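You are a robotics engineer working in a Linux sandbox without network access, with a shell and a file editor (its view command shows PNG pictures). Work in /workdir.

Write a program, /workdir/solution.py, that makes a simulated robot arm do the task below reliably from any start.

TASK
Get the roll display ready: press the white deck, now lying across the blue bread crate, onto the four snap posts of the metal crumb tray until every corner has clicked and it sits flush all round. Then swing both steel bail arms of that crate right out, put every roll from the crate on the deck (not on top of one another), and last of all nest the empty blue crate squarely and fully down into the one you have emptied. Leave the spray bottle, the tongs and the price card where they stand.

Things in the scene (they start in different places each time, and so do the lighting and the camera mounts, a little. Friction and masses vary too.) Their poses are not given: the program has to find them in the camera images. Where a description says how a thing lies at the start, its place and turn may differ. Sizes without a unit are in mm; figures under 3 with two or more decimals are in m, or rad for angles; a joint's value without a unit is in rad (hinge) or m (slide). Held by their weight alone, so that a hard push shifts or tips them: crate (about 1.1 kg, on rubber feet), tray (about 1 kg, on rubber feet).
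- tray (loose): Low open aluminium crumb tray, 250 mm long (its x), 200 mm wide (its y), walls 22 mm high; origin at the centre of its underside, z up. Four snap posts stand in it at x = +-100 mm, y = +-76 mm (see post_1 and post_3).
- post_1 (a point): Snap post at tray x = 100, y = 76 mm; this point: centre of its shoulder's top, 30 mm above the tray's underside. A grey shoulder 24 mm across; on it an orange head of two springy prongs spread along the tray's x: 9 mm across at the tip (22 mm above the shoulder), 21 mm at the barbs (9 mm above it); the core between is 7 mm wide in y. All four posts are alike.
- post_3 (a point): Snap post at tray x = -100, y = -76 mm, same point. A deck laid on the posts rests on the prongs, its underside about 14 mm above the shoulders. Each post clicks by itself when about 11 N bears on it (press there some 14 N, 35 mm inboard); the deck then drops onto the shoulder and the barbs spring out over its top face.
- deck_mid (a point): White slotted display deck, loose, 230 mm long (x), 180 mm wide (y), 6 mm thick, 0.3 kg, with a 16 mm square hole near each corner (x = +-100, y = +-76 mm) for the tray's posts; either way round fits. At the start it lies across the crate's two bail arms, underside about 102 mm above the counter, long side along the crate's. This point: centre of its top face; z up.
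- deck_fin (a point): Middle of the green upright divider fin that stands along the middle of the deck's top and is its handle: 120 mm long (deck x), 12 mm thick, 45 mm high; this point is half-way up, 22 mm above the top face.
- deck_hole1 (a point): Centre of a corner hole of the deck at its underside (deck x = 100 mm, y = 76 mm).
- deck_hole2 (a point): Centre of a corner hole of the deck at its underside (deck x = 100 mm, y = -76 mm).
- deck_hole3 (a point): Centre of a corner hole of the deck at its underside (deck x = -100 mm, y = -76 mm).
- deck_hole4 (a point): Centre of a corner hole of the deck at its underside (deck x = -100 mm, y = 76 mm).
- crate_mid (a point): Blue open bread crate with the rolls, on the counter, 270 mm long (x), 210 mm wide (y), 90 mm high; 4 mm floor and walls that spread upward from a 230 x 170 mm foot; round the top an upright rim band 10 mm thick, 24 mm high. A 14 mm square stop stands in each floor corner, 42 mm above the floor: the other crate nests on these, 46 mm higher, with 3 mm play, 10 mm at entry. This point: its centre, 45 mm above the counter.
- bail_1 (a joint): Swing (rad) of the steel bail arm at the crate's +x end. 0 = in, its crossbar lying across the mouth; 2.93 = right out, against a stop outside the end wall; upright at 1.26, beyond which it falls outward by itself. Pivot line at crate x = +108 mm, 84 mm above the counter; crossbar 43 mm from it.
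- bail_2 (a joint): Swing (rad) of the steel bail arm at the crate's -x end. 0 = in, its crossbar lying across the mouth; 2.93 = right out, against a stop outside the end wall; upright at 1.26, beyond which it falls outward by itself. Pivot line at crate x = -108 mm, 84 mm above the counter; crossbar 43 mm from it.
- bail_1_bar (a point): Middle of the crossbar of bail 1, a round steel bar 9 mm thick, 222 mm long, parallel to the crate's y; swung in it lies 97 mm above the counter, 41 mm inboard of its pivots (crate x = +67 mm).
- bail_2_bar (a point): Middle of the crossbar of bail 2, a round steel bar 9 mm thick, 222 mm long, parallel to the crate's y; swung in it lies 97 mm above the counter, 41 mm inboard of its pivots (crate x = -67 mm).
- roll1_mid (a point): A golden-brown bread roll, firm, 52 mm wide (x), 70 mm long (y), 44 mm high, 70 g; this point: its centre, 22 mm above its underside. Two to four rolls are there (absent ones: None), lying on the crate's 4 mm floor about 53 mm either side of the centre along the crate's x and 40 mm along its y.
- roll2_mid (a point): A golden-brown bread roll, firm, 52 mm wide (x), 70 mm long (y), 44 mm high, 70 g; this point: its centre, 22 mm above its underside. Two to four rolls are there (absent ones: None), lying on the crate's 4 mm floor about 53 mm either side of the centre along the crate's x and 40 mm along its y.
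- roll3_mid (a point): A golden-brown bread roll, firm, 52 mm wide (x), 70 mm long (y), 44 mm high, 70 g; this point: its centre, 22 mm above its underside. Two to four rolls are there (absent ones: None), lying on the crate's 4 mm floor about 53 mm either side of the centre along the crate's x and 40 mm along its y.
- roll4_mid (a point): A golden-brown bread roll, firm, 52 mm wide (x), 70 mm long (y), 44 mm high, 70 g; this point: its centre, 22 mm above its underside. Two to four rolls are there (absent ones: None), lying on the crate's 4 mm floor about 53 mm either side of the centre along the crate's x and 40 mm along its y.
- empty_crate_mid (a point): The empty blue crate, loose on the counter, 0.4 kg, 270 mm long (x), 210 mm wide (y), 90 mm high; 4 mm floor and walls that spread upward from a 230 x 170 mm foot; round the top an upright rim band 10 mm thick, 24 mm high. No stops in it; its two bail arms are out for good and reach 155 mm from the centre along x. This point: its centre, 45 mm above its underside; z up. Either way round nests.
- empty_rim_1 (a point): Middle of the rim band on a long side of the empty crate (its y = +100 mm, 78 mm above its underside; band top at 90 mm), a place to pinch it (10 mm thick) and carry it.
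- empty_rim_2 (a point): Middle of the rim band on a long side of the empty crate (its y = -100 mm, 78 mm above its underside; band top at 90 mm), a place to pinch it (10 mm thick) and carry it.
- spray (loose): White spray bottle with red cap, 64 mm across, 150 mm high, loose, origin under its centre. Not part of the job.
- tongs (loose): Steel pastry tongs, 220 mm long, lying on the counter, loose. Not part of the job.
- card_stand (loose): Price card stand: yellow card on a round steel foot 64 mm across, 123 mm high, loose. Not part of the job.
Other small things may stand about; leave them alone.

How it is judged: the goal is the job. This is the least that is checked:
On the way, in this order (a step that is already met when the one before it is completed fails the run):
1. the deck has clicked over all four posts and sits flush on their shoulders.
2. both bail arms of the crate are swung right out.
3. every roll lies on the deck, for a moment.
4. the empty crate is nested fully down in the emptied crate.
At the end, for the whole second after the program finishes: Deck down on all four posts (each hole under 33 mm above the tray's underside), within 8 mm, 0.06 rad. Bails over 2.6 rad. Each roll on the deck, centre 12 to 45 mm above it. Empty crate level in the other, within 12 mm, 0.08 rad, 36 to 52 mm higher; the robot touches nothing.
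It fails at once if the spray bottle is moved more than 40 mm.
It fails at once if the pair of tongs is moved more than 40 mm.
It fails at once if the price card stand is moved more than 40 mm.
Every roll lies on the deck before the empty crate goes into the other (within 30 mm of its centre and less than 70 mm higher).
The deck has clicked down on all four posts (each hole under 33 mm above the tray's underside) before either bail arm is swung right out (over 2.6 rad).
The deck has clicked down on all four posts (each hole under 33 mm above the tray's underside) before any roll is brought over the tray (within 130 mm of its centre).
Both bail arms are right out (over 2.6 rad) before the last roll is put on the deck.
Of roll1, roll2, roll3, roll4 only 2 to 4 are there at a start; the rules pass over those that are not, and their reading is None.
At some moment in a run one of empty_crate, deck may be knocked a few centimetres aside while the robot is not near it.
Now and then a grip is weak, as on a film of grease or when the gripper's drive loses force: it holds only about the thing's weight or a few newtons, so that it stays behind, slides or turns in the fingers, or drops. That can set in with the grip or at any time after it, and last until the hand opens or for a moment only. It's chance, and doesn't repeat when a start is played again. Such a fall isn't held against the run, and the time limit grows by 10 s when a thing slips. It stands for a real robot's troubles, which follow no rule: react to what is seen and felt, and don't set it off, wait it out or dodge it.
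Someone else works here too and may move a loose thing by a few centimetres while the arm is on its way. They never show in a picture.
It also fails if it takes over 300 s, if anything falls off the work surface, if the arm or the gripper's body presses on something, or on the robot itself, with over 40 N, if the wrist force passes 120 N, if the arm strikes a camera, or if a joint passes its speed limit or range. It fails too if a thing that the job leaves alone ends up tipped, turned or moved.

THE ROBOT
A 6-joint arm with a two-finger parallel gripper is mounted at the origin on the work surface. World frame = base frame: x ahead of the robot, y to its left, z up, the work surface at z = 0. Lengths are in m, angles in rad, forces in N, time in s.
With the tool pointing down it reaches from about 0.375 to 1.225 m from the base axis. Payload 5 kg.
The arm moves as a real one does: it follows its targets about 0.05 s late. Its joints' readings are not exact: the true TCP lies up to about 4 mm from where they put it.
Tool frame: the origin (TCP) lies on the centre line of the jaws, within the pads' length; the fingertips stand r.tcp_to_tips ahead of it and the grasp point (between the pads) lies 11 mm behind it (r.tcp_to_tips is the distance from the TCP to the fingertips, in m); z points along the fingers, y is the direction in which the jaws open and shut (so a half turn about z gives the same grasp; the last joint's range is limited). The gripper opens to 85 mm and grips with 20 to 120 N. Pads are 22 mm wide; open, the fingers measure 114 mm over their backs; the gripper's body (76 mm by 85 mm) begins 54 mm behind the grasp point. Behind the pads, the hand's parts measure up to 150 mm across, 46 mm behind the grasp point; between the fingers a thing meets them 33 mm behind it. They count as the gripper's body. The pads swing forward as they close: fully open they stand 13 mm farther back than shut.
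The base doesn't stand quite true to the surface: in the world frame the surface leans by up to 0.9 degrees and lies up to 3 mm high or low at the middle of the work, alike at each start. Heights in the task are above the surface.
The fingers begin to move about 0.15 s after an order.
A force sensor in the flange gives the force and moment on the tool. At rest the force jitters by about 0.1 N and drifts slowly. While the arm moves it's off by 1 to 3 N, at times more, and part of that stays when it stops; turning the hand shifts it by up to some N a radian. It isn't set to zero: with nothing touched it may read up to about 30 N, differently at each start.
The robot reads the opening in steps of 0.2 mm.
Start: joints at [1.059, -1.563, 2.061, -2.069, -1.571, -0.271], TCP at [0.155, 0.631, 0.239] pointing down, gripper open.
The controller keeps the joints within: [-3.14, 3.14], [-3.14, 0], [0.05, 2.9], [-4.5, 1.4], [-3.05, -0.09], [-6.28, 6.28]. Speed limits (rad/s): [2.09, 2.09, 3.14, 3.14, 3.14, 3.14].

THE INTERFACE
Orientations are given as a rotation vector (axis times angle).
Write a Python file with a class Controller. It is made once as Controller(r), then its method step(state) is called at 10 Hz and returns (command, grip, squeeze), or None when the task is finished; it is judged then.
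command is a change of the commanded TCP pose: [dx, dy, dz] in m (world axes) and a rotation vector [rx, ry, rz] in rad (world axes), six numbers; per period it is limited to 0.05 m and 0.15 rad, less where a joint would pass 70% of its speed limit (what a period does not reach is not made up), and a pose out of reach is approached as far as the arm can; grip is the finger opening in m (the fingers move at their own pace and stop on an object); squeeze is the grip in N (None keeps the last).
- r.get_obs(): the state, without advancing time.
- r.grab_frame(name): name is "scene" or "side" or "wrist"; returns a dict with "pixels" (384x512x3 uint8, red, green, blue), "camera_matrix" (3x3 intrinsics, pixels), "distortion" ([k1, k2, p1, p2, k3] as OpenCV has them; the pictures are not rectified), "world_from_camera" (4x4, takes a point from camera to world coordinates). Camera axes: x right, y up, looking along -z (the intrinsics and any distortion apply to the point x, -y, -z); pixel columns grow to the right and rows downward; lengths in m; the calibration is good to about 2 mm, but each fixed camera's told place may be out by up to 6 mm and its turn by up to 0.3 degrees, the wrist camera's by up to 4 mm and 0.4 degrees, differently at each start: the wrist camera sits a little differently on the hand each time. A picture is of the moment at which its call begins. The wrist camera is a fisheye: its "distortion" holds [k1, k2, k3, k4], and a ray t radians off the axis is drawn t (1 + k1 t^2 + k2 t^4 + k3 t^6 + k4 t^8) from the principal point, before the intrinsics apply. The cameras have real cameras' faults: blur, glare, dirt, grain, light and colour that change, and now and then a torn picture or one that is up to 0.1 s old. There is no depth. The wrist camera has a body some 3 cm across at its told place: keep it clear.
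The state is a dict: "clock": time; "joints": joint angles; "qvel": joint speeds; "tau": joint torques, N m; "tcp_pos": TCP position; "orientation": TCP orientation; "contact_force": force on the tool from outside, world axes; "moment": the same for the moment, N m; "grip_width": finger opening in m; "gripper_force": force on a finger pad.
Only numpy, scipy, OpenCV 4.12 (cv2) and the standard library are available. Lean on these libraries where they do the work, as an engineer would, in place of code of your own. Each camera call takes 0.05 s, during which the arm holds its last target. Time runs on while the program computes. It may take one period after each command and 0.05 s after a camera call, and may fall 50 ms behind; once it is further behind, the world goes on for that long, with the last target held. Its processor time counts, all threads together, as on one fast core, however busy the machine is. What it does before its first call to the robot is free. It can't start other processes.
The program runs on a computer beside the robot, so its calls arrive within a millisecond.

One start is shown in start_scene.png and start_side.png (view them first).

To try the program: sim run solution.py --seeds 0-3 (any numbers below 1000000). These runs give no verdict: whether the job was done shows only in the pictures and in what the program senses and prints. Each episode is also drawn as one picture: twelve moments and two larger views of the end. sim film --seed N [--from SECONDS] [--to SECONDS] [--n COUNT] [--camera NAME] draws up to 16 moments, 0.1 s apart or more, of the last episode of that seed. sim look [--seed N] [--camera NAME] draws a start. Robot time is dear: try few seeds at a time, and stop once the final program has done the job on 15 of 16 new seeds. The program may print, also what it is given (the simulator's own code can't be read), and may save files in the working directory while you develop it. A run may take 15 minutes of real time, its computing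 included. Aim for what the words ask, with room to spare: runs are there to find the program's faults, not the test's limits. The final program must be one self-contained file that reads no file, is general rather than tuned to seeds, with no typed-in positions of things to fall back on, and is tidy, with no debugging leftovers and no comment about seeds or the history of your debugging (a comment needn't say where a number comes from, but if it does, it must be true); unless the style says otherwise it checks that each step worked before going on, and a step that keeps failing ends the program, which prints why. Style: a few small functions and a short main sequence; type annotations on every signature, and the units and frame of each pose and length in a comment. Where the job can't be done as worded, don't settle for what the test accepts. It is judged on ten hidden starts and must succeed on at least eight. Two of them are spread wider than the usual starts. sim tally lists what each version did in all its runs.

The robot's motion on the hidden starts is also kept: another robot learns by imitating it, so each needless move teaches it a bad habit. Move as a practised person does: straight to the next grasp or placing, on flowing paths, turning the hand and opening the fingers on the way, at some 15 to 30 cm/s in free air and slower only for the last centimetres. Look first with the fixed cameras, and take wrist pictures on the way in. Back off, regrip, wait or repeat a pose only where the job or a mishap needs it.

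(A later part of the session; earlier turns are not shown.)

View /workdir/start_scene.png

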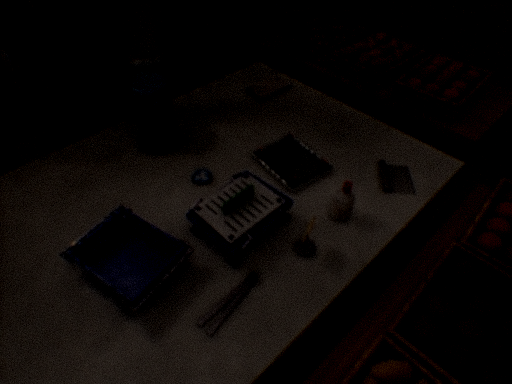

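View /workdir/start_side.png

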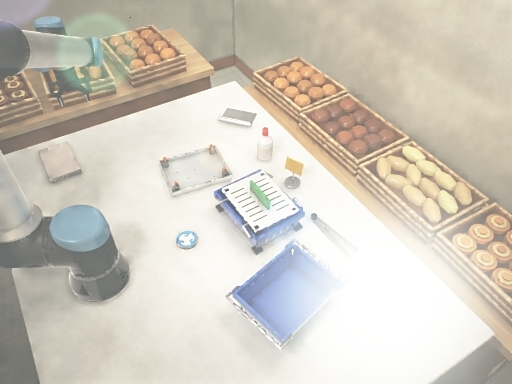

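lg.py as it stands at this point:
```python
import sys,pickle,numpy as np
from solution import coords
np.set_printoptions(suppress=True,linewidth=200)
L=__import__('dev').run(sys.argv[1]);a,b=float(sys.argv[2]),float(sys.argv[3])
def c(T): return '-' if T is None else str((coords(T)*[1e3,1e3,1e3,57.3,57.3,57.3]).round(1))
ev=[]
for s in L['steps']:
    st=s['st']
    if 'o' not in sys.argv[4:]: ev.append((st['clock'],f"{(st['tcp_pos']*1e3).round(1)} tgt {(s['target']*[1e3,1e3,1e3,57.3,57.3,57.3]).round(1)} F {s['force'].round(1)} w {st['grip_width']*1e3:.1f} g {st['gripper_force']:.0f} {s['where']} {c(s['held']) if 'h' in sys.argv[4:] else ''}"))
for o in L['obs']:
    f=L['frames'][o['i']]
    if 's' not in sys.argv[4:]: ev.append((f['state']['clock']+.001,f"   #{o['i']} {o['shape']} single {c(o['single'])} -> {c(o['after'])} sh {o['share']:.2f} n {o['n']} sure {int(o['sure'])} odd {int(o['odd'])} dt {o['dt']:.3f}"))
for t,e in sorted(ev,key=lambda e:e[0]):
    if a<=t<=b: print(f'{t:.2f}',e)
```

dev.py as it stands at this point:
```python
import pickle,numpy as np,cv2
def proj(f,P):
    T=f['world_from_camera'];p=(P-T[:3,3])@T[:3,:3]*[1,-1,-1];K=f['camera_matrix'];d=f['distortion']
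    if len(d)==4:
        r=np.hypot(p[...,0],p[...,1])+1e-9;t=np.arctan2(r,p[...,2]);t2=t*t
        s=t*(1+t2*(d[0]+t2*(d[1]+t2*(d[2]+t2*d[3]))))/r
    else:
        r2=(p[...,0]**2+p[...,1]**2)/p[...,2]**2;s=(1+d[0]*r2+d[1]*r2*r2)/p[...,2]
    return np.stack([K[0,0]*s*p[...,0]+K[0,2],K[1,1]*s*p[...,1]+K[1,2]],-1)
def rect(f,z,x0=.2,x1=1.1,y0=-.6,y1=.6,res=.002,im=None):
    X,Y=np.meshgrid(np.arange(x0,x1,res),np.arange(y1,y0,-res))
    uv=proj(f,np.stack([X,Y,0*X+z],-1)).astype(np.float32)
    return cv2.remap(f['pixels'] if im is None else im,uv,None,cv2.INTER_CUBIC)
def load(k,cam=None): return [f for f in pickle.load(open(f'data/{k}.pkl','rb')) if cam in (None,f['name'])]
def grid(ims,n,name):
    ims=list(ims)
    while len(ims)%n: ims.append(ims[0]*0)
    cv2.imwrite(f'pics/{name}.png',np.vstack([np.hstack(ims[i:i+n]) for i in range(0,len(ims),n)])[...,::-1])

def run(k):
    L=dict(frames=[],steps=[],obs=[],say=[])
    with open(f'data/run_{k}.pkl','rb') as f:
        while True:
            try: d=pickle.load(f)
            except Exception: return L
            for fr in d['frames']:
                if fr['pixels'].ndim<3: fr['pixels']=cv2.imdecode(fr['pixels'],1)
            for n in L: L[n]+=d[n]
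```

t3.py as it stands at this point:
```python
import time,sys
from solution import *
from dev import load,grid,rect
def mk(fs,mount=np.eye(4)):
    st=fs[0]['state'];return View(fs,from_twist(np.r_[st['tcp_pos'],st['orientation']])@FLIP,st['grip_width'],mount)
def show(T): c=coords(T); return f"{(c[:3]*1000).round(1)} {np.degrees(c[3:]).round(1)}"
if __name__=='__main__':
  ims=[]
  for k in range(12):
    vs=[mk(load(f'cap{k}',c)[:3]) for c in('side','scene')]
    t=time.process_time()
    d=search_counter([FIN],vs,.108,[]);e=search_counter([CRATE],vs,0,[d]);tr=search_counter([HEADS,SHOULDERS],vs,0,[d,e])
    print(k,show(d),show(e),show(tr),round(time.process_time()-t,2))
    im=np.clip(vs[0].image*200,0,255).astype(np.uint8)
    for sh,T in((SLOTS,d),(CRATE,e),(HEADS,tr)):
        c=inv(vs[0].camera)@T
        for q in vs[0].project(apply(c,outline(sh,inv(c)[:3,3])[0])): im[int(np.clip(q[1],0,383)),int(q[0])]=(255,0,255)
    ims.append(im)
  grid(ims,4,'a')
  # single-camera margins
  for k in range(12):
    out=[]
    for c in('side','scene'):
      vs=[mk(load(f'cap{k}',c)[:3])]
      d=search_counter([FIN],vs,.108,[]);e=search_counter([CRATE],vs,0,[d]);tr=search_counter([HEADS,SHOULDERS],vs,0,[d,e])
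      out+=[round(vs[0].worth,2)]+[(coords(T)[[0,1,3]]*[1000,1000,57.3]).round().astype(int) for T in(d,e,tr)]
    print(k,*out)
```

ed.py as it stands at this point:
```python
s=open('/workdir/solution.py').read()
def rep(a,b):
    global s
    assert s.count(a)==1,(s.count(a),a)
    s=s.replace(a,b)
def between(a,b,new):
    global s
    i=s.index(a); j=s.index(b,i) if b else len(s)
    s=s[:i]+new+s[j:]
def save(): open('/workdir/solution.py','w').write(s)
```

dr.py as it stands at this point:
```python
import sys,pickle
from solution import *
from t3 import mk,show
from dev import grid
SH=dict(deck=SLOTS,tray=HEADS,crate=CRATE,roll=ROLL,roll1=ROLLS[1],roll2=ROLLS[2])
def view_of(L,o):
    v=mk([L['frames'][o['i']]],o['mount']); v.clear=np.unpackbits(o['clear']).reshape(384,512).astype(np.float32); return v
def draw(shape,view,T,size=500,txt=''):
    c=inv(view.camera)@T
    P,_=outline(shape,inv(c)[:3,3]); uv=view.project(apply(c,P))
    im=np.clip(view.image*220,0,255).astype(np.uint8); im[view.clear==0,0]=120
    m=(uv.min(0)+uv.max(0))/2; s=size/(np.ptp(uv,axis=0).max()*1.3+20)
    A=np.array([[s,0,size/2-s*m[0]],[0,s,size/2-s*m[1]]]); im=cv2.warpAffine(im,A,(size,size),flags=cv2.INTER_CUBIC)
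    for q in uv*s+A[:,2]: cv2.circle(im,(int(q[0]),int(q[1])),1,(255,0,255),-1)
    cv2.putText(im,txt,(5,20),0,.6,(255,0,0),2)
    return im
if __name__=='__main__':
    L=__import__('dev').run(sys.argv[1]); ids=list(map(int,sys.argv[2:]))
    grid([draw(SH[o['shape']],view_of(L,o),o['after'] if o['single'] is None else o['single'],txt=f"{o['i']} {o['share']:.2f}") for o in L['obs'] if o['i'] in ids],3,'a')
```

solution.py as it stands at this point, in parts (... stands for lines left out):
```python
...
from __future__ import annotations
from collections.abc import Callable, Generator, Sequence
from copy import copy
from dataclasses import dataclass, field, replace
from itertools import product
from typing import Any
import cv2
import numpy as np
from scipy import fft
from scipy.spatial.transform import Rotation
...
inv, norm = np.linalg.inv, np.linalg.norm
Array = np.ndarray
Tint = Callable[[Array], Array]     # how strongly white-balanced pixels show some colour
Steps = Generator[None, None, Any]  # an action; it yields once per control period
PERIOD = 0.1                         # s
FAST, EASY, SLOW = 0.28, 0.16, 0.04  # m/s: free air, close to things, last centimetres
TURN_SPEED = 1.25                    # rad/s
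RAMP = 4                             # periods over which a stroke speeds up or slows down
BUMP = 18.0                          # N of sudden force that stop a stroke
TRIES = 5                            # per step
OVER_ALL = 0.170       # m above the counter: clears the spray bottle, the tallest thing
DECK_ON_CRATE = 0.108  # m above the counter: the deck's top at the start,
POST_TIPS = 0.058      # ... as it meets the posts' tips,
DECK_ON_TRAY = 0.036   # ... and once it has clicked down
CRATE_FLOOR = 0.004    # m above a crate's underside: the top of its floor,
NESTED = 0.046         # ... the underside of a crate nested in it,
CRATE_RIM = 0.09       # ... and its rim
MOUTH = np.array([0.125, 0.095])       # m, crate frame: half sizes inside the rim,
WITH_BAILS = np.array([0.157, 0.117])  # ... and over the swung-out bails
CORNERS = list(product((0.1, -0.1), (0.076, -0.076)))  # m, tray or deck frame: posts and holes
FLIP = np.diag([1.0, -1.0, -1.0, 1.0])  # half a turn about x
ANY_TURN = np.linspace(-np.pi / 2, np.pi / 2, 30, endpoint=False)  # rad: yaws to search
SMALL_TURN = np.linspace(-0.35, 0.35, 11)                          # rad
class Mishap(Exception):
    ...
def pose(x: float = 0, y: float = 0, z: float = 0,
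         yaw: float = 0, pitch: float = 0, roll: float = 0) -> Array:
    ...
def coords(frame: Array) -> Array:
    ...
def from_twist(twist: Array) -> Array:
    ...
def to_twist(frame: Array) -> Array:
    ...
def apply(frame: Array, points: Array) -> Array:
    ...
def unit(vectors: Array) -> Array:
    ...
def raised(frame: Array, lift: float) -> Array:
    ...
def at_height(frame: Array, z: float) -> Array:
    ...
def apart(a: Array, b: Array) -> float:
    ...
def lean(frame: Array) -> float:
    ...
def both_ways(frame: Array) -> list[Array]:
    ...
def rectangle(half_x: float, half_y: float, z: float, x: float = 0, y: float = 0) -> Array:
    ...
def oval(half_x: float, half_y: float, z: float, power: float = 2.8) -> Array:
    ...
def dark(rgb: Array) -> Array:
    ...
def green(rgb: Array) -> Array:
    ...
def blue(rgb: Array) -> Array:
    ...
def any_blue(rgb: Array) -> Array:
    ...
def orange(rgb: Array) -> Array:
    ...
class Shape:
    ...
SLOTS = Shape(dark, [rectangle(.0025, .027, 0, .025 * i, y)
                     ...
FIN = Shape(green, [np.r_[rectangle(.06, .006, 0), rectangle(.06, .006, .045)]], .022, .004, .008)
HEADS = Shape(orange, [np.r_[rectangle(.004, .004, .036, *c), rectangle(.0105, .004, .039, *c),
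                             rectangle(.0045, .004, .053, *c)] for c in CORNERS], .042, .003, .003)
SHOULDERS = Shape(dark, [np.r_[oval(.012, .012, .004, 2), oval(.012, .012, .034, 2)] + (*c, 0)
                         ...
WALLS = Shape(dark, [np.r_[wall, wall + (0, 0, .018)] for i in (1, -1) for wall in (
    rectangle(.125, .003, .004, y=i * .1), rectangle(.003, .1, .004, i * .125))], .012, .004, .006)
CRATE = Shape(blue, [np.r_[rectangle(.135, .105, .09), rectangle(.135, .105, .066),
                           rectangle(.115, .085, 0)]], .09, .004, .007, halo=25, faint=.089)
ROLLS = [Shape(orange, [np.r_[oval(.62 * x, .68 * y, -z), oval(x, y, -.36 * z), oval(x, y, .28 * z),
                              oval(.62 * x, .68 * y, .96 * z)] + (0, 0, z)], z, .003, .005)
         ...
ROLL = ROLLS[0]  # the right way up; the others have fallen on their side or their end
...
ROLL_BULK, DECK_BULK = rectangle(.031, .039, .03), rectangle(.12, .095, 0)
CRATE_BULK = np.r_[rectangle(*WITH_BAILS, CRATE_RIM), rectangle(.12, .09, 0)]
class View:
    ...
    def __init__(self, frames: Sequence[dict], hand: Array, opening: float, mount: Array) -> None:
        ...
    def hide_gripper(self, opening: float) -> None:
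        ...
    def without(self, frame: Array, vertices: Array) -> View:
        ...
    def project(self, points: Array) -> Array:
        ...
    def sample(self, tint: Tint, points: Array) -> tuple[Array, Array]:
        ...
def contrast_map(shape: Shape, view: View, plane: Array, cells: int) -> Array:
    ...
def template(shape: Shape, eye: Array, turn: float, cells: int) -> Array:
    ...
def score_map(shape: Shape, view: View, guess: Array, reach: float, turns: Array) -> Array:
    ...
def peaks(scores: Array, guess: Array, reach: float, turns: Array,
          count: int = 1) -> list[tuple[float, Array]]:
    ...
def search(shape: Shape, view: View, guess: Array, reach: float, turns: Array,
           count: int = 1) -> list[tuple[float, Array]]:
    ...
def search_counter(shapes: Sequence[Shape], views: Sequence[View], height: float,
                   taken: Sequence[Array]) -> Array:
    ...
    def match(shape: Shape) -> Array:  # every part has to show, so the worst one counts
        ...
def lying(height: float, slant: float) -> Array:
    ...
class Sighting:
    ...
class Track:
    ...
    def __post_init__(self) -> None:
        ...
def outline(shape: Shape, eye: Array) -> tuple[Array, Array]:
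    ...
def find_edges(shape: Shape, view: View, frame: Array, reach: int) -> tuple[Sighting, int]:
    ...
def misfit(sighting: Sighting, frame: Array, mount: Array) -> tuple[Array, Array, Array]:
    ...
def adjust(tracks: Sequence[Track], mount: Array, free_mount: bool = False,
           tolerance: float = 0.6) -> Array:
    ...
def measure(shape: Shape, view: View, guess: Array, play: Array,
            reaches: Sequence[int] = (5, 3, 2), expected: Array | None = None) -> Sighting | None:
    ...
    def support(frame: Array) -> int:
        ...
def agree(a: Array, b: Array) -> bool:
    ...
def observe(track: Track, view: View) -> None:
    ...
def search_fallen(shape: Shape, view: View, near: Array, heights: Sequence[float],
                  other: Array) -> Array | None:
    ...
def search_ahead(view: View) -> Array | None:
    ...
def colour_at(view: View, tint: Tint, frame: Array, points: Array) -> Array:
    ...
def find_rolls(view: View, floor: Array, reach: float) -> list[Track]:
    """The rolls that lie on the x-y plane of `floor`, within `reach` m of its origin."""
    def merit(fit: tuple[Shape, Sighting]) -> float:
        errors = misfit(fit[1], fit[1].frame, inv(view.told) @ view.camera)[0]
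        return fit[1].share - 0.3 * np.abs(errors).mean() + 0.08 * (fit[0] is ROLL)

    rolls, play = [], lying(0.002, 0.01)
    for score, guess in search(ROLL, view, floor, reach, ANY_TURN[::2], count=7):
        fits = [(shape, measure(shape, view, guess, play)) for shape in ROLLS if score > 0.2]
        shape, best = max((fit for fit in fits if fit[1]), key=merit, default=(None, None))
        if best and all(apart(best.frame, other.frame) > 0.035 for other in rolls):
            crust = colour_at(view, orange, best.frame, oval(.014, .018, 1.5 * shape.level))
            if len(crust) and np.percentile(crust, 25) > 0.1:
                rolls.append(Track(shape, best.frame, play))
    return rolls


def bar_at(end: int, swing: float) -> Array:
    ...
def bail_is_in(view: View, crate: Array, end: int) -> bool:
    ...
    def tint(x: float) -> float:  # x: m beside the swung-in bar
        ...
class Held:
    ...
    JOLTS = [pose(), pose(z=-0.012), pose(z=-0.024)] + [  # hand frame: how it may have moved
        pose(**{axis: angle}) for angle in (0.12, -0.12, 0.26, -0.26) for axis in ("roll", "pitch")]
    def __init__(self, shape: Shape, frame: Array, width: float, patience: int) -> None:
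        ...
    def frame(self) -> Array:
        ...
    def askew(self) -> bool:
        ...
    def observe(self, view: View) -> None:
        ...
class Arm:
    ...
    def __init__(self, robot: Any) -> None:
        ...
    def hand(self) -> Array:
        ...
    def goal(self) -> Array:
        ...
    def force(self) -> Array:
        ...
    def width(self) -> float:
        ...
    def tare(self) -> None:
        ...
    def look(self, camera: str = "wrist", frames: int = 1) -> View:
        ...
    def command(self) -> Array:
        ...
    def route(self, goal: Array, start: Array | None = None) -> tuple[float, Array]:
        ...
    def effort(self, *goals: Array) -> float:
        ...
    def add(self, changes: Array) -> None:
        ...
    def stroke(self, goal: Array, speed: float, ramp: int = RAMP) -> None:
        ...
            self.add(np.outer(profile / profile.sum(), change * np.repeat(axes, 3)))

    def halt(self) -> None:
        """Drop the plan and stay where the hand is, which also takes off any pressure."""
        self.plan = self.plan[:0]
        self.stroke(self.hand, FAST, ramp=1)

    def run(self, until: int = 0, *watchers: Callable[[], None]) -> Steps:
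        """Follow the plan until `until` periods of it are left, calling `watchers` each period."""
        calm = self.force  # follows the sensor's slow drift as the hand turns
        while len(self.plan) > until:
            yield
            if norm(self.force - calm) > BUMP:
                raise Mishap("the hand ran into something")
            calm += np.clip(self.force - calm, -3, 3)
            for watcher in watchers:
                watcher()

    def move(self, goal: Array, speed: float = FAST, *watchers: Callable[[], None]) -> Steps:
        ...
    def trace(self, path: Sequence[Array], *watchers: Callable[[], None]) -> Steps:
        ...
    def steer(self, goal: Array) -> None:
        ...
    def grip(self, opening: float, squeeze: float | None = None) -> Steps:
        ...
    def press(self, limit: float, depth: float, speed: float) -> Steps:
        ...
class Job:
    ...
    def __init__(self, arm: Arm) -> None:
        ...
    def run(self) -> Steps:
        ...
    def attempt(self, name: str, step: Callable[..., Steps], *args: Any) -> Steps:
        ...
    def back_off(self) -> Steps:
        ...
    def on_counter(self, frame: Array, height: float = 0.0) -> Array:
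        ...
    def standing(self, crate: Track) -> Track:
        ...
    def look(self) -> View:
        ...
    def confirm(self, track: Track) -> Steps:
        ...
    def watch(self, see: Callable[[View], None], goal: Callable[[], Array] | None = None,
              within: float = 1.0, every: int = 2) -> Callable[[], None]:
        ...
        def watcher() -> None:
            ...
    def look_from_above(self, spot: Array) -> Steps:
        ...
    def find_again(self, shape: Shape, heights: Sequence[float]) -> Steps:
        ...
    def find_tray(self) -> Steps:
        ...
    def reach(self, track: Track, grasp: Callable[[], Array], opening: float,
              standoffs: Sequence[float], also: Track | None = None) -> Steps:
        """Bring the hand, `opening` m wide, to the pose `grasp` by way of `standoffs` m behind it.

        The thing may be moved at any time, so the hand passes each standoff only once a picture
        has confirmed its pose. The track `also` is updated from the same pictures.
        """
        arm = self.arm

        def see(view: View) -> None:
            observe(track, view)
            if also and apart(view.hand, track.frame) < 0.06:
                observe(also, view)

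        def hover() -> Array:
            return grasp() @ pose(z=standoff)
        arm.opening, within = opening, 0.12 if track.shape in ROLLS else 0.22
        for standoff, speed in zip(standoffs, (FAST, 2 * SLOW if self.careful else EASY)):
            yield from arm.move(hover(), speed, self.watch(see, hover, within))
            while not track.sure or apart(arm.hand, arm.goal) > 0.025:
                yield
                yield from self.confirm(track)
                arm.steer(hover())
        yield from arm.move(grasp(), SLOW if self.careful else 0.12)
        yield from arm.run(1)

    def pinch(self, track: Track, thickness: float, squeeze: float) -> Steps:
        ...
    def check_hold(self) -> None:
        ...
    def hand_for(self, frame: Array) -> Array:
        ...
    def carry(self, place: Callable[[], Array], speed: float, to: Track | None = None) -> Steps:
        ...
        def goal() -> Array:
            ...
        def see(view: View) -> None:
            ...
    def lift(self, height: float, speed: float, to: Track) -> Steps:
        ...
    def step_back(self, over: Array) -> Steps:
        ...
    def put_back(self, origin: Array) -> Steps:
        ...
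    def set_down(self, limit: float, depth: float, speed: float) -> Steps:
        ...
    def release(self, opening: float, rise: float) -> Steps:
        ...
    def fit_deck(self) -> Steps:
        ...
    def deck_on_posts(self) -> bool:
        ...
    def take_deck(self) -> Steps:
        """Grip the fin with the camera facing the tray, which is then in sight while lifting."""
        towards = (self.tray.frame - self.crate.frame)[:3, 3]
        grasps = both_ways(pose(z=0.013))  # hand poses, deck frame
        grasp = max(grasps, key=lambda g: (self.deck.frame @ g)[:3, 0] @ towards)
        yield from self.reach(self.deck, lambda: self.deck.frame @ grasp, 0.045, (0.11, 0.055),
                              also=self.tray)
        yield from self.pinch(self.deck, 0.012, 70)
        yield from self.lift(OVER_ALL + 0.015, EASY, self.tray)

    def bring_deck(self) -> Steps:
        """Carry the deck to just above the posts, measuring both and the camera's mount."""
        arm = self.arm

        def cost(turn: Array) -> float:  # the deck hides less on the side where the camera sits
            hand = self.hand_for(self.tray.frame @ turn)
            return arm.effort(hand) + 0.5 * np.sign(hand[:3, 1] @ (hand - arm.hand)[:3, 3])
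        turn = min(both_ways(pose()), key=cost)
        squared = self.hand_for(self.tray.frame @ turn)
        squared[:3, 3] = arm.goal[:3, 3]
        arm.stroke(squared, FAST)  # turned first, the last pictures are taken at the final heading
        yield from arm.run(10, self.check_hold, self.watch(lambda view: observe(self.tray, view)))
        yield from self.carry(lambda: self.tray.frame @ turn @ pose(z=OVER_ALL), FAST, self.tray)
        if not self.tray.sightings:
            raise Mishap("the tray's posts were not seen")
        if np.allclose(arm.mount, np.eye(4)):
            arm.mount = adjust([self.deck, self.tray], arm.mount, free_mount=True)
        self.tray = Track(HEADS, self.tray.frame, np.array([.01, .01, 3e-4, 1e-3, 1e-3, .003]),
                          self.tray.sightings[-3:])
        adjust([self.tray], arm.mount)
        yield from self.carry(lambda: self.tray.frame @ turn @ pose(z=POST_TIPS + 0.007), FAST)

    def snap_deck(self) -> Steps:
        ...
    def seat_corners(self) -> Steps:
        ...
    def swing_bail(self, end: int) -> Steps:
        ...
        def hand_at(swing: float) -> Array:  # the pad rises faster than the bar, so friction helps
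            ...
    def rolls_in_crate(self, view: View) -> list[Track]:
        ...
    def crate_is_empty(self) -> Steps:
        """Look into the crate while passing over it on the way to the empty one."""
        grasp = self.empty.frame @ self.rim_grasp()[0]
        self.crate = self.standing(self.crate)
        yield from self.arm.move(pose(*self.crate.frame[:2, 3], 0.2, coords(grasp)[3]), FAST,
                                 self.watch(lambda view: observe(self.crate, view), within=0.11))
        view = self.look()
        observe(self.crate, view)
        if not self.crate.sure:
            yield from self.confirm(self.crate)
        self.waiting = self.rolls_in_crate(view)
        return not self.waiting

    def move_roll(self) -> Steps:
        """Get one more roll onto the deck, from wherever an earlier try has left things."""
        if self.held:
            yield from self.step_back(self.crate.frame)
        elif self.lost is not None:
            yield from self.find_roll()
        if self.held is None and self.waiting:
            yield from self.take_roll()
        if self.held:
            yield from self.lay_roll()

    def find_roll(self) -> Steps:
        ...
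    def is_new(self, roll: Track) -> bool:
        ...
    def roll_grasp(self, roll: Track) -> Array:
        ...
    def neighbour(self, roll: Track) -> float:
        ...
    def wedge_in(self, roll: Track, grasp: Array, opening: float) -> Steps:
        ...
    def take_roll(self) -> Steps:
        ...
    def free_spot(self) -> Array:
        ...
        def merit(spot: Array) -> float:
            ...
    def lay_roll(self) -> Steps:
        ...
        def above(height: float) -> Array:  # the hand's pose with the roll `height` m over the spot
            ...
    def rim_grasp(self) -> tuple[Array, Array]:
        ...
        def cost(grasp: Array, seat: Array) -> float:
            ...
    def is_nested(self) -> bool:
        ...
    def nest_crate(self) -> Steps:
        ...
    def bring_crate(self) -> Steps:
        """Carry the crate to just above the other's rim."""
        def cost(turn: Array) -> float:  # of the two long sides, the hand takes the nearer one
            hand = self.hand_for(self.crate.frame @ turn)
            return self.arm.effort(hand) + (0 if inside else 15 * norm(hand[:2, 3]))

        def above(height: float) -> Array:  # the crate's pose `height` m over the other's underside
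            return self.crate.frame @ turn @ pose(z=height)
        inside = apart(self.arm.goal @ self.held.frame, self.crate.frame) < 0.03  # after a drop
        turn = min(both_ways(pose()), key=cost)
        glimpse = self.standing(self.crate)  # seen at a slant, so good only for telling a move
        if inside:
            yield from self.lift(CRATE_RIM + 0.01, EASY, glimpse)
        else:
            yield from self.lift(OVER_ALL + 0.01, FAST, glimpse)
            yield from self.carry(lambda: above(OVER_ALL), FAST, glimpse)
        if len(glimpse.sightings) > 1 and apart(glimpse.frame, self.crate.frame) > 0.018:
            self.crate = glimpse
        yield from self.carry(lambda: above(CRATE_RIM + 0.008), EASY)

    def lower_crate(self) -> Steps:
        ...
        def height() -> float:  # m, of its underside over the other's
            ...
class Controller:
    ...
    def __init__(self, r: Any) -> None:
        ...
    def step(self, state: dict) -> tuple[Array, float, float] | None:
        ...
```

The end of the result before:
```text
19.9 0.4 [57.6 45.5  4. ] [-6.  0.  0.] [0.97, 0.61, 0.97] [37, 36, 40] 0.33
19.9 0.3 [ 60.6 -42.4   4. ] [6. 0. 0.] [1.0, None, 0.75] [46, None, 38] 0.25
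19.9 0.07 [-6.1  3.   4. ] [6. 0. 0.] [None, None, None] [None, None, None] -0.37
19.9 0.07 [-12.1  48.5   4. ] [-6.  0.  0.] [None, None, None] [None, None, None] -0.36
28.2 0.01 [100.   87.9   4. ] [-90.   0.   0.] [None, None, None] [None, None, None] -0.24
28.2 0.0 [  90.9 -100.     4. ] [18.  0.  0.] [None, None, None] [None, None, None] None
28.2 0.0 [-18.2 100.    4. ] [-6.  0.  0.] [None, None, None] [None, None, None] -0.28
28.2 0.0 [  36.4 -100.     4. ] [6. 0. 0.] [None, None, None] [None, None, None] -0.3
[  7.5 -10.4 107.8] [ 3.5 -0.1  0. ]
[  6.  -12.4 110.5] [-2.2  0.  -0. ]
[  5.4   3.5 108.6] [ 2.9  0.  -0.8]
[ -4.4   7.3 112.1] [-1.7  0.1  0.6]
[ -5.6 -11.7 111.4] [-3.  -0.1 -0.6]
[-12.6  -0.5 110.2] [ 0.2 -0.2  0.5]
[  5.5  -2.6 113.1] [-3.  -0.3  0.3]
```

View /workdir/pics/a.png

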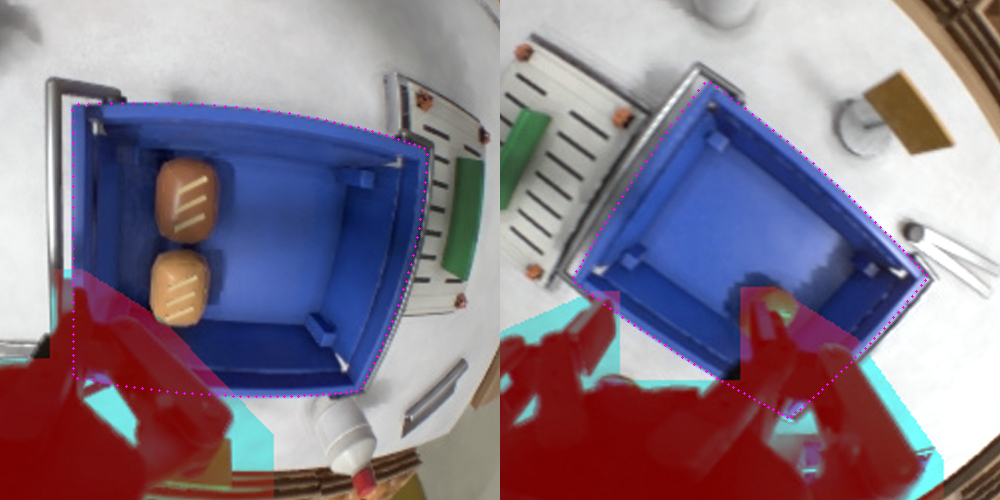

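```bash
cd /workdir && python3 lg.py 814e 19.5 23.3 o | ./sq | cut -c1-200; cat > t34.py <<'E'
import dev,glob,sys
from solution import *
from t3 import mk,show
np.set_printoptions(suppress=True)
for f in glob.glob('data/run_*.pkl'):
    h=f[-8:-4]; L=dev.run(h); S=L['steps']; mount=L['obs'][-1]['mount']
    k=[i for i,s in enumerate(S) if 'take_roll' in s['where']]
    if not k: continue
    i=S[k[0]]['nf']-1; crate=[o['after'] for o in L['obs'] if o['shape']=='crate' and o['i']<=i][-1]
    v=mk([L['frames'][i]],mount)
    lays=sum('lay_roll' in s['where'] and 'lay_roll' not in S[j-1]['where'] for j,s in enumerate(S))
    checks=sum('crate_is_empty' in s['where'] and 'crate_is_empty' not in S[j-1]['where'] for j,s in enumerate(S))
    print(h,i,lays,checks,[(ROLLS.index(r.shape),(coords(inv(crate)@r.frame)[:2]*1e3).round()) for r in find_rolls(v,crate@pose(z=.004),.1)],[round(s,2) for s,_ in search(ROLL,v,crate@pose(z=.004),.1,ANY_TURN[::2],count=5)])
E
python3 t34.py
```

```text
19.98 #47 crate [594.3 -8.1 1.8 -86.2 -0. -0.1] -> [594.4 -6.6 0.8 -86. -0. 0. ] sh 1.00 n 102 sure 1 odd 0
20.13 #48 roll [638.2 -58.2 7.2 -83.5 -0. 0.1] -> [638.2 -58.2 7.2 -83.5 -0. 0.1] sh 1.00 n 39 sure 0 odd 0
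20.38 #49 roll [638.1 -58.5 7.6 -85. -0. 0.1] -> [638.1 -58.3 7.4 -84. -0. 0.1] sh 1.00 n 31 sure 1 odd 0
20.63 #50 roll [638. -57.8 7.7 -81.8 0. 0.1] -> [638.1 -58.1 7.2 -82.8 -0. 0.1] sh 1.00 n 35 sure 1 odd 0
20.78 #51 roll [637.4 -57.7 7.2 -81.7 -0. 0.1] -> [638. -58. 6.9 -82.4 0. 0.1] sh 1.00 n 42 sure 1 odd 0
20.93 #52 roll [637.2 -57.9 6.9 -81.3 -0. 0.1] -> [637.8 -58. 6.9 -82.3 0. 0.1] sh 0.96 n 45 sure 1 odd 0
21.08 #53 roll [637.1 -57.8 6.9 -82.1 -0. 0.1] -> [637.7 -58. 6.9 -82.3 0. 0.1] sh 0.96 n 46 sure 1 odd 0
21.33 #54 roll [637.2 -58. 7. -82.2 -0. 0.1] -> [637.5 -58. 6.9 -82.3 0. 0.1] sh 0.96 n 46 sure 1 odd 0
21.58 #55 roll [637.5 -57.9 7.1 -81.3 -0. 0.1] -> [637.5 -58. 6.8 -82.1 0. 0.1] sh 0.96 n 46 sure 1 odd 0
814e 47 1 1 [(0, array([54., 41.])), (0, array([ 56., -39.]))] [0.4, 0.3, 0.07, 0.07, 0.07]
8152 52 4 1 [(0, array([-52.,  41.])), (0, array([-50., -39.])), (0, array([59., 42.])), (0, array([ 55., -40.]))] [0.61, 0.5, 0.38, 0.35, 0.11]
54dc 51 3 1 [(0, array([53., 40.])), (0, array([-49., -43.])), (0, array([-53.,  40.]))] [0.4, 0.29, 0.29, 0.1, 0.08]
8fb2 65 3 1 [(0, array([-58.,  41.])), (0, array([53., 43.])), (0, array([ 54., -41.]))] [0.43, 0.38, 0.31, 0.1, 0.09]
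73cd 72 4 1 [(0, array([-55., -41.])), (0, array([-52.,  43.])), (0, array([53., 40.])), (0, array([ 59., -41.]))] [0.48, 0.45, 0.35, 0.31, 0.12]
215a 79 4 2 [(0, array([-59.,  42.])), (0, array([-53., -38.])), (0, array([52., 41.])), (0, array([ 50., -39.]))] [0.65, 0.5, 0.45, 0.33, 0.14]
d3cd 47 4 1 [(0, array([ 52., -41.])), (0, array([57., 40.])), (0, array([-58., -42.])), (0, array([-53.,  39.]))] [0.62, 0.54, 0.39, 0.37, 0.13]
```

```bash
cd /workdir && cat > t35.py <<'E'
import dev,glob,sys
from solution import *
from t3 import mk,show
np.set_printoptions(suppress=True)
for h,i in (('814e',47),('215a',79)):
    L=dev.run(h); mount=L['obs'][-1]['mount']
    crate=[o['after'] for o in L['obs'] if o['shape']=='crate' and o['i']<=i][-1]; tray=[o['after'] for o in L['obs'] if o['shape']=='tray'][-1]
    print(show(crate),show(tray),show(inv(tray)@crate))
    v=mk([L['frames'][i]],mount)
    for dz in (-.004,0,.004,.008,.012):
        floor=crate@pose(z=dz); out=[]
        for sc,g in search(ROLL,v,floor,.1,ANY_TURN[::2],count=4):
            if sc>.2:
                f=[measure(s,v,g,lying(.002,.01)) for s in ROLLS]; out.append(f"{sc:.2f} {[r and round(r.share,2) for r in f]} {find_edges(ROLL,v,g,5)[1]}/{len(find_edges(ROLL,v,g,5)[0].points)}")
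        print(dz,len(find_rolls(v,floor,.1)),out)
E
python3 t35.py
```

```text
[594.4  -6.6   0.8] [-86.  -0.   0.] [511.3 252.9   3.3] [ 4.7 -0.2 -0.1] [  61.3 -265.4   -3.3] [-90.7   0.1  -0.2]
-0.004 2 ['0.51 [0.97, 0.62, 0.95] 37/37', '0.42 [1.0, 0.67, 0.68] 46/46']
0 2 ['0.45 [0.97, None, 0.98] 35/35', '0.36 [0.98, 0.67, 0.7] 46/46']
0.004 2 ['0.40 [0.97, 0.61, 0.97] 34/34', '0.30 [1.0, None, 0.75] 46/46']
0.008 1 ['0.37 [0.97, None, 0.98] 34/34', '0.29 [None, None, None] 46/38']
0.012 1 ['0.33 [0.97, None, 0.95] 32/32', '0.29 [None, None, None] 46/33']
[589.5 -64.1   2.8] [-89.8  -0.    0. ] [480.9 350.5   4.7] [ 6.5  0.1 -0.1] [  61.3 -424.2   -2.6] [-96.2   0.1   0.2]
-0.004 4 ['0.67 [0.98, 0.94, None] 48/48', '0.61 [0.94, 0.92, None] 54/54', '0.56 [0.95, 0.69, 0.91] 37/37', '0.46 [1.0, 0.71, None] 46/46']
0 4 ['0.68 [0.98, 0.94, None] 52/52', '0.54 [0.94, 0.9, None] 54/54', '0.50 [0.97, 0.69, 1.0] 36/36', '0.39 [1.0, 0.64, 0.68] 46/46']
0.004 4 ['0.65 [0.98, 0.9, None] 48/48', '0.50 [0.93, 0.85, None] 60/60', '0.45 [0.97, None, 0.95] 37/37', '0.33 [1.0, None, 0.77] 46/46']
0.008 3 ['0.62 [0.98, 0.91, None] 48/48', '0.42 [0.91, 0.81, None] 60/60', '0.39 [1.0, 0.63, 1.0] 35/35', '0.31 [None, None, None] 46/30']
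0.012 3 ['0.55 [0.98, 0.91, None] 48/48', '0.37 [0.94, 0.78, None] 54/53', '0.35 [1.0, None, 1.0] 33/33', '0.32 [None, None, None] 46/32']
```

```bash
cd /workdir && cat > e9.py <<'E'
from ed import *
rep('''        fits = [(shape, measure(shape, view, guess, play)) for shape in ROLLS if score > 0.2]
''','''        fits = [(shape, measure(shape, view, guess, play, (9, 6, 3, 2)))
                for shape in ROLLS if score > 0.16]
''')
between('''        """Look into the crate while passing''','''    def move_roll''','''        """See the crate's whole floor while passing over it on the way to the empty one."""
        grasp = self.empty.frame @ self.rim_grasp()[0]
        self.crate = self.standing(self.crate)
        over = pose(*self.crate.frame[:2, 3], 0.2, coords(grasp)[3]) @ pose(x=-0.06)  # hand pose
        yield from self.arm.move(over, FAST, self.watch(lambda v: observe(self.crate, v), within=0.11))
        floor = np.mgrid[-8:9, -6:7, 3:4].reshape(3, -1).T * 0.01  # m, crate frame
        for _ in range(8):
            view = self.look()
            observe(self.crate, view)
            crust = colour_at(view, orange, self.crate.frame, floor) > 0.1
            if self.crate.sure and len(crust) == len(floor):
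                self.waiting = self.rolls_in_crate(view)
                if self.waiting or crust.sum() < 4:
                    return not self.waiting
            yield
        raise Mishap("what lies in it cannot be made out")

''')
rep('''        yield from self.arm.move(over, FAST, self.watch(lambda v: observe(self.crate, v), within=0.11))
''','''        watcher = self.watch(lambda view: observe(self.crate, view), within=0.11)
        yield from self.arm.move(over, FAST, watcher)
''')
rep('''    def run(self, until: int = 0, *watchers: Callable[[], None]) -> Steps:''','''    def run(self, until: int = 0, *watchers: Callable[[], None], bump: float = BUMP) -> Steps:''')
rep("if norm(self.force - calm) > BUMP:","if norm(self.force - calm) > bump:")
rep('''        yield from self.carry(lambda: self.tray.frame @ turn @ pose(z=OVER_ALL), FAST, self.tray)
''','''        yield from self.carry(lambda: self.clear_of_crate(above(OVER_ALL)), FAST, self.tray)
''')
rep('''        turn = min(both_ways(pose()), key=cost)
        squared = self.hand_for(self.tray.frame @ turn)
''','''
        def above(height: float) -> Array:  # the deck's pose with its top `height` m over the tray
            return self.tray.frame @ turn @ pose(z=height)
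        turn = min(both_ways(pose()), key=cost)
        squared = self.hand_for(above(0))
''')
rep('''        yield from self.carry(lambda: self.tray.frame @ turn @ pose(z=POST_TIPS + 0.007), FAST)
''','''        low = above(POST_TIPS + 0.007)
        yield from self.carry(lambda: self.clear_of_crate(low), FAST)
        if apart(self.clear_of_crate(low), low) > 0:
            yield from self.slide_in(low)

    def clear_of_crate(self, deck: Array) -> Array:
        """This deck pose, shifted if the deck could catch on the crate's rim as it goes down."""
        rim, edge = apply(self.crate.frame, CRATE.parts[0][:4]), apply(deck, DECK_BULK)
        frames = (deck, self.crate.frame)
        axes = [sign * frame[:3, i] for frame, i, sign in product(frames, (0, 1), (1, -1))]
        gaps = [min(edge[:, :2] @ axis[:2]) - max(rim[:, :2] @ axis[:2]) for axis in axes]
        return pose(*axes[np.argmax(gaps)] * max(0, 0.012 - max(gaps))) @ deck

    def slide_in(self, deck: Array) -> Steps:
        """Move the deck sideways to this pose under the crate's rim, nudging the crate if need be."""
        arm = self.arm
        yield from arm.run(0, self.check_hold)
        arm.tare()
        heading = unit((self.hand_for(deck) - arm.goal)[:3, 3])
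        arm.stroke(self.hand_for(deck), SLOW)
        yield from arm.run(0, self.check_hold, bump=45)
        if arm.force @ heading < -4:  # the crate is in the way: make a little room
            for beyond in (0.004, 0):
                arm.stroke(pose(*heading * beyond) @ self.hand_for(deck), SLOW)
                yield from arm.run(0, self.check_hold, bump=45)
''')
rep("Move the deck sideways to this pose under the crate's rim, nudging the crate if need be.","Move the deck sideways to this pose under the crate's rim; it may nudge the crate.")
rep('''        yield from self.pinch(self.deck, 0.012, 70)
''','''        yield from self.pinch(self.deck, 0.012, 70)
''')
save()
E
python3 e9.py; awk 'length>100{print FNR": "$0}' solution.py; sed -i 's/measure(s,v,g,lying(.002,.01)) for/measure(s,v,g,lying(.002,.01),(9,6,3,2)) for/' t35.py; python3 t35.py | cut -c1-190; python3 t34.py; cat > t36.py <<'E'
import dev,glob
from solution import *
from t3 import mk,show
np.set_printoptions(suppress=True)
for f in glob.glob('data/run_*.pkl'):
    h=f[-8:-4]; L=dev.run(h); O=L['obs']; c=[o['after'] for o in O if o['shape']=='crate']
    d=[o for o in O if o['shape']=='deck']; out=[]
    true=c[4] if c else None; g=at_height(d[0]['before'],0); t=Track(CRATE,g,lying(.005,.01))
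    for o in d[:8]:
        if o['i']>14: break
        v=mk([L['frames'][o['i']]]); observe(t,v); out.append('%.2f'%t.sightings[-1].share if not t.misses and t.sightings else '-')
    print(h,out,'coarse',true is not None and show(inv(true)@g),'seen',true is not None and show(inv(true)@t.frame))
E
python3 t36.py
```

```text
[594.4  -6.6   0.8] [-86.  -0.   0.] [511.3 252.9   3.3] [ 4.7 -0.2 -0.1] [  61.3 -265.4   -3.3] [-90.7   0.1  -0.2]
-0.004 2 ['0.51 [0.97, 0.7, 0.93] 37/37', '0.42 [1.0, 0.71, 0.68] 46/46']
0 2 ['0.45 [0.97, None, 0.93] 35/35', '0.36 [1.0, 0.64, 0.7] 46/46']
0.004 2 ['0.40 [0.97, 0.63, 0.95] 34/34', '0.30 [1.0, None, 0.75] 46/46']
0.008 2 ['0.37 [0.97, None, 0.97] 34/34', '0.29 [0.67, None, 0.61] 46/38']
0.012 1 ['0.33 [0.97, None, 0.98] 32/32', '0.29 [None, None, None] 46/33']
[589.5 -64.1   2.8] [-89.8  -0.    0. ] [480.9 350.5   4.7] [ 6.5  0.1 -0.1] [  61.3 -424.2   -2.6] [-96.2   0.1   0.2]
-0.004 4 ['0.67 [1.0, 0.93, None] 48/48', '0.61 [0.94, 0.88, None] 54/54', '0.56 [0.97, 0.69, 0.93] 37/37', '0.46 [1.0, 0.74, None] 46/46']
0 4 ['0.68 [0.98, 0.92, None] 52/52', '0.54 [0.94, 0.92, None] 54/54', '0.50 [1.0, 0.69, 1.0] 36/36', '0.39 [0.98, 0.67, 0.61] 46/46']
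0.004 4 ['0.65 [0.98, 0.9, None] 48/48', '0.50 [0.93, 0.83, None] 60/60', '0.45 [1.0, 0.62, 0.95] 37/37', '0.33 [1.0, 0.62, 0.75] 46/46']
0.008 3 ['0.62 [0.96, 0.91, None] 48/48', '0.42 [0.89, 0.78, None] 60/60', '0.39 [1.0, 0.62, 1.0] 35/35', '0.31 [None, None, None] 46/30']
0.012 3 ['0.55 [1.0, 0.89, None] 48/48', '0.37 [0.89, 0.84, None] 54/53', '0.35 [1.0, None, 0.98] 33/33', '0.32 [None, None, None] 46/32']
814e 47 1 1 [(0, array([54., 41.])), (0, array([ 56., -39.]))] [0.4, 0.3, 0.07, 0.07, 0.07]
8152 52 4 1 [(0, array([-52.,  41.])), (0, array([-50., -39.])), (0, array([59., 42.])), (0, array([ 55., -40.]))] [0.61, 0.5, 0.38, 0.35, 0.11]
54dc 51 3 1 [(0, array([53., 40.])), (0, array([-49., -43.])), (0, array([-53.,  40.]))] [0.4, 0.29, 0.29, 0.1, 0.08]
8fb2 65 3 1 [(0, array([-58.,  41.])), (0, array([53., 43.])), (0, array([ 54., -41.]))] [0.43, 0.38, 0.31, 0.1, 0.09]
73cd 72 4 1 [(0, array([-55., -41.])), (0, array([-52.,  43.])), (0, array([53., 40.])), (0, array([ 59., -41.]))] [0.48, 0.45, 0.35, 0.31, 0.12]
215a 79 4 2 [(0, array([-59.,  42.])), (0, array([-53., -38.])), (0, array([52., 41.])), (0, array([ 50., -39.]))] [0.65, 0.5, 0.45, 0.33, 0.14]
d3cd 47 4 1 [(0, array([ 52., -41.])), (0, array([57., 40.])), (0, array([-58., -42.])), (0, array([-53.,  39.]))] [0.62, 0.54, 0.39, 0.37, 0.13]
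814e ['-', '-', '0.71', '0.79', '0.78', '0.65', '0.65', '0.65'] coarse [ 0.9 -6.7 -2.7] [ 2.   0.  -0.2] seen [ 1.7 -0.5  0.1] [ 0.4  0.  -0. ]
8152 ['0.96', '0.81', '0.74', '0.69', '0.76', '0.64', '0.63', '0.64'] coarse [  5.2 -16.6  -1.7] [-2.3  0.1 -0.2] seen [-0.9 -2.8  2.7] [ 0.7 -0.1  0.3]
54dc ['0.97', '0.98', '0.88', '0.87', '0.84', '0.86', '0.85'] coarse [ 7.7  5.  -2. ] [ 0.8  0.  -0.4] seen [-0.9  0.6  2. ] [ 0.4 -0.3 -0.6]
8fb2 ['-', '-', '-', '-', '-', '-', '0.82', '0.74'] coarse [-10.3   1.3  -1.6] [-4.  -0.4  0.3] seen [0.2 3.6 1.6] [ 0.4 -0.2  0.2]
73cd ['-', '-', '-', '-', '-', '-', '-'] coarse [-11.   -9.5   0.6] [-2.5 -0.1 -0.1] seen [-11.   -9.5   0.6] [-2.5 -0.1 -0.1]
215a ['0.90', '0.90', '0.95', '0.91', '0.93', '0.87', '0.86'] coarse [-9.  -1.7 -2.5] [-0.1  0.1 -0. ] seen [-1.5  1.7  4.8] [ 0.5 -0.1  0. ]
41de ['0.67', '0.78', '0.79', '0.69', '0.75', '0.74', '0.75', '0.79'] coarse False seen False
d3cd ['-', '-', '0.80', '0.74', '0.72', '0.67', '0.78'] coarse [ 7.6 -8.1 -1.4] [-4.1  0.2  0.1] seen [3.  4.9 3.1] [0.2 0.2 0.1]
```

```bash
cd /workdir && cat > t37.py <<'E'
import dev,glob,sys
from solution import *
from t3 import mk,show
from dr import draw
np.set_printoptions(suppress=True); ims=[]
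for h,i,k in (('814e',47,1),('215a',79,3)):
    L=dev.run(h); mount=L['obs'][-1]['mount']
    crate=[o['after'] for o in L['obs'] if o['shape']=='crate' and o['i']<=i][-1]
    v=mk([L['frames'][i]],mount)
    for dz in (.004,.012):
        floor=crate@pose(z=dz); sc,g=search(ROLL,v,floor,.1,ANY_TURN[::2],count=4)[k]; print(show(inv(crate)@g)); ims.append(draw(ROLL,v,g,300))
        sc2,g2=search(ROLL,v,g,.021,ANY_TURN[::2])[0]; print('   again',round(sc2,2),show(inv(crate)@g2))
    m=contrast_map(ROLL,v,crate@pose(z=.026),50); ims.append(cv2.resize(cv2.cvtColor(np.uint8(127+127*m),cv2.COLOR_GRAY2RGB),(300,300)))
    t=template(ROLL,(inv(crate@pose(z=.026))@v.camera)[:3,3],0,50); ims.append(cv2.resize(cv2.cvtColor(np.uint8(127+127*t/t.max()),cv2.COLOR_GRAY2RGB),(300,300)))
dev.grid(ims,4,'a')
E
python3 t37.py
```

View /workdir/pics/a.png

```text
[ 60.6 -42.4   4. ] [6. 0. 0.]
   again 0.42 [ 57.3 -39.8   4. ] [-0.  0.  0.]
[ 45.5 -39.4  12. ] [-90.   0.   0.]
   again 0.31 [ 54.5 -42.4  12. ] [-12.   0.   0.]
[ 54.5 -42.4   4. ] [6. 0. 0.]
   again 0.43 [ 48.3 -40.1   4. ] [-12.   0.   0.]
[ 39.4 -36.4  12. ] [-90.   0.   0.]
   again 0.3 [ 54.4 -42.4  12. ] [-168.    0.    0.]
```

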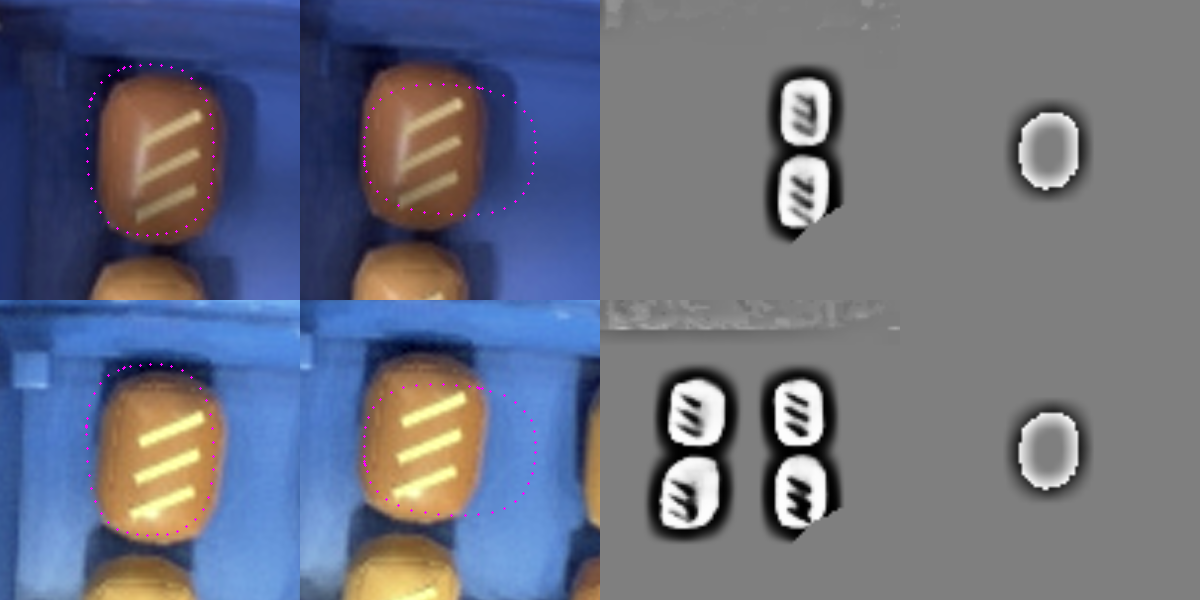

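```bash
cd /workdir && cat > e10.py <<'E'
from ed import *
between('''        fits = [(shape, measure(shape, view, guess, play, (9''','''        shape, best = max''','''        if score < 0.16:
            break
        guess = search(ROLL, view, guess, 0.021, ANY_TURN[::2])[0][1]  # in its own perspective
        fits = [(shape, measure(shape, view, guess, play, (8, 5, 3, 2))) for shape in ROLLS]
''')
rep("also: Track | None = None) -> Steps:","also: Sequence[Track] = ()) -> Steps:")
rep("The track `also` is updated from the same pictures.","The tracks `also` are updated from the same pictures.")
rep('''            if also and apart(view.hand, track.frame) < 0.06:
                observe(also, view)
''','''            for other in also if apart(view.hand, track.frame) < 0.06 else ():
                observe(other, view)
''')
rep("also=self.tray)","also=(self.tray, self.crate))")
rep('''        return pose(*axes[np.argmax(gaps)] * max(0, 0.012 - max(gaps))) @ deck
''','''        room = 0.006 if self.crate.sightings else 0.024  # m
        return pose(*axes[np.argmax(gaps)] * max(0, room + 0.008 * self.careful - max(gaps))) @ deck
''')
rep('''        room = 0.006 if self.crate.sightings else 0.024  # m
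        return pose(*axes[np.argmax(gaps)] * max(0, room + 0.008 * self.careful - max(gaps))) @ deck
''','''        room = (0.006 if self.crate.sightings else 0.02) + 0.008 * self.careful  # m
        return pose(*axes[np.argmax(gaps)] * max(0, room - max(gaps))) @ deck
''')
save()
E
python3 e10.py; awk 'length>100{print FNR": "$0}' solution.py; cat > t38.py <<'E'
import dev,glob,sys,time
from solution import *
from t3 import mk,show
for f in glob.glob('data/run_*.pkl'):
    h=f[-8:-4]; L=dev.run(h); S=L['steps']; mount=L['obs'][-1]['mount']
    k=[i for i,s in enumerate(S) if 'take_roll' in s['where']]
    if not k: continue
    i=S[k[0]]['nf']-1; crate=[o['after'] for o in L['obs'] if o['shape']=='crate' and o['i']<=i][-1]
    v=mk([L['frames'][i]],mount); t=time.process_time()
    print(h,[''.join(str(ROLLS.index(r.shape)) for r in find_rolls(v,crate@pose(z=dz),.1)) for dz in (-.004,0,.004,.008,.012)],round((time.process_time()-t)/5,3))
E
python3 t38.py
```

```text
814e ['00', '00', '00', '00', '00'] 0.138
8152 ['0000', '0000', '0000', '0000', '000'] 0.204
54dc ['000', '000', '000', '000', '000'] 0.156
8fb2 ['000', '000', '000', '000', '00'] 0.167
73cd ['0000', '0000', '0000', '0000', '000'] 0.198
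215a ['0000', '0000', '0000', '0000', '0000'] 0.207
d3cd ['0000', '0000', '0000', '0000', '0000'] 0.331
```

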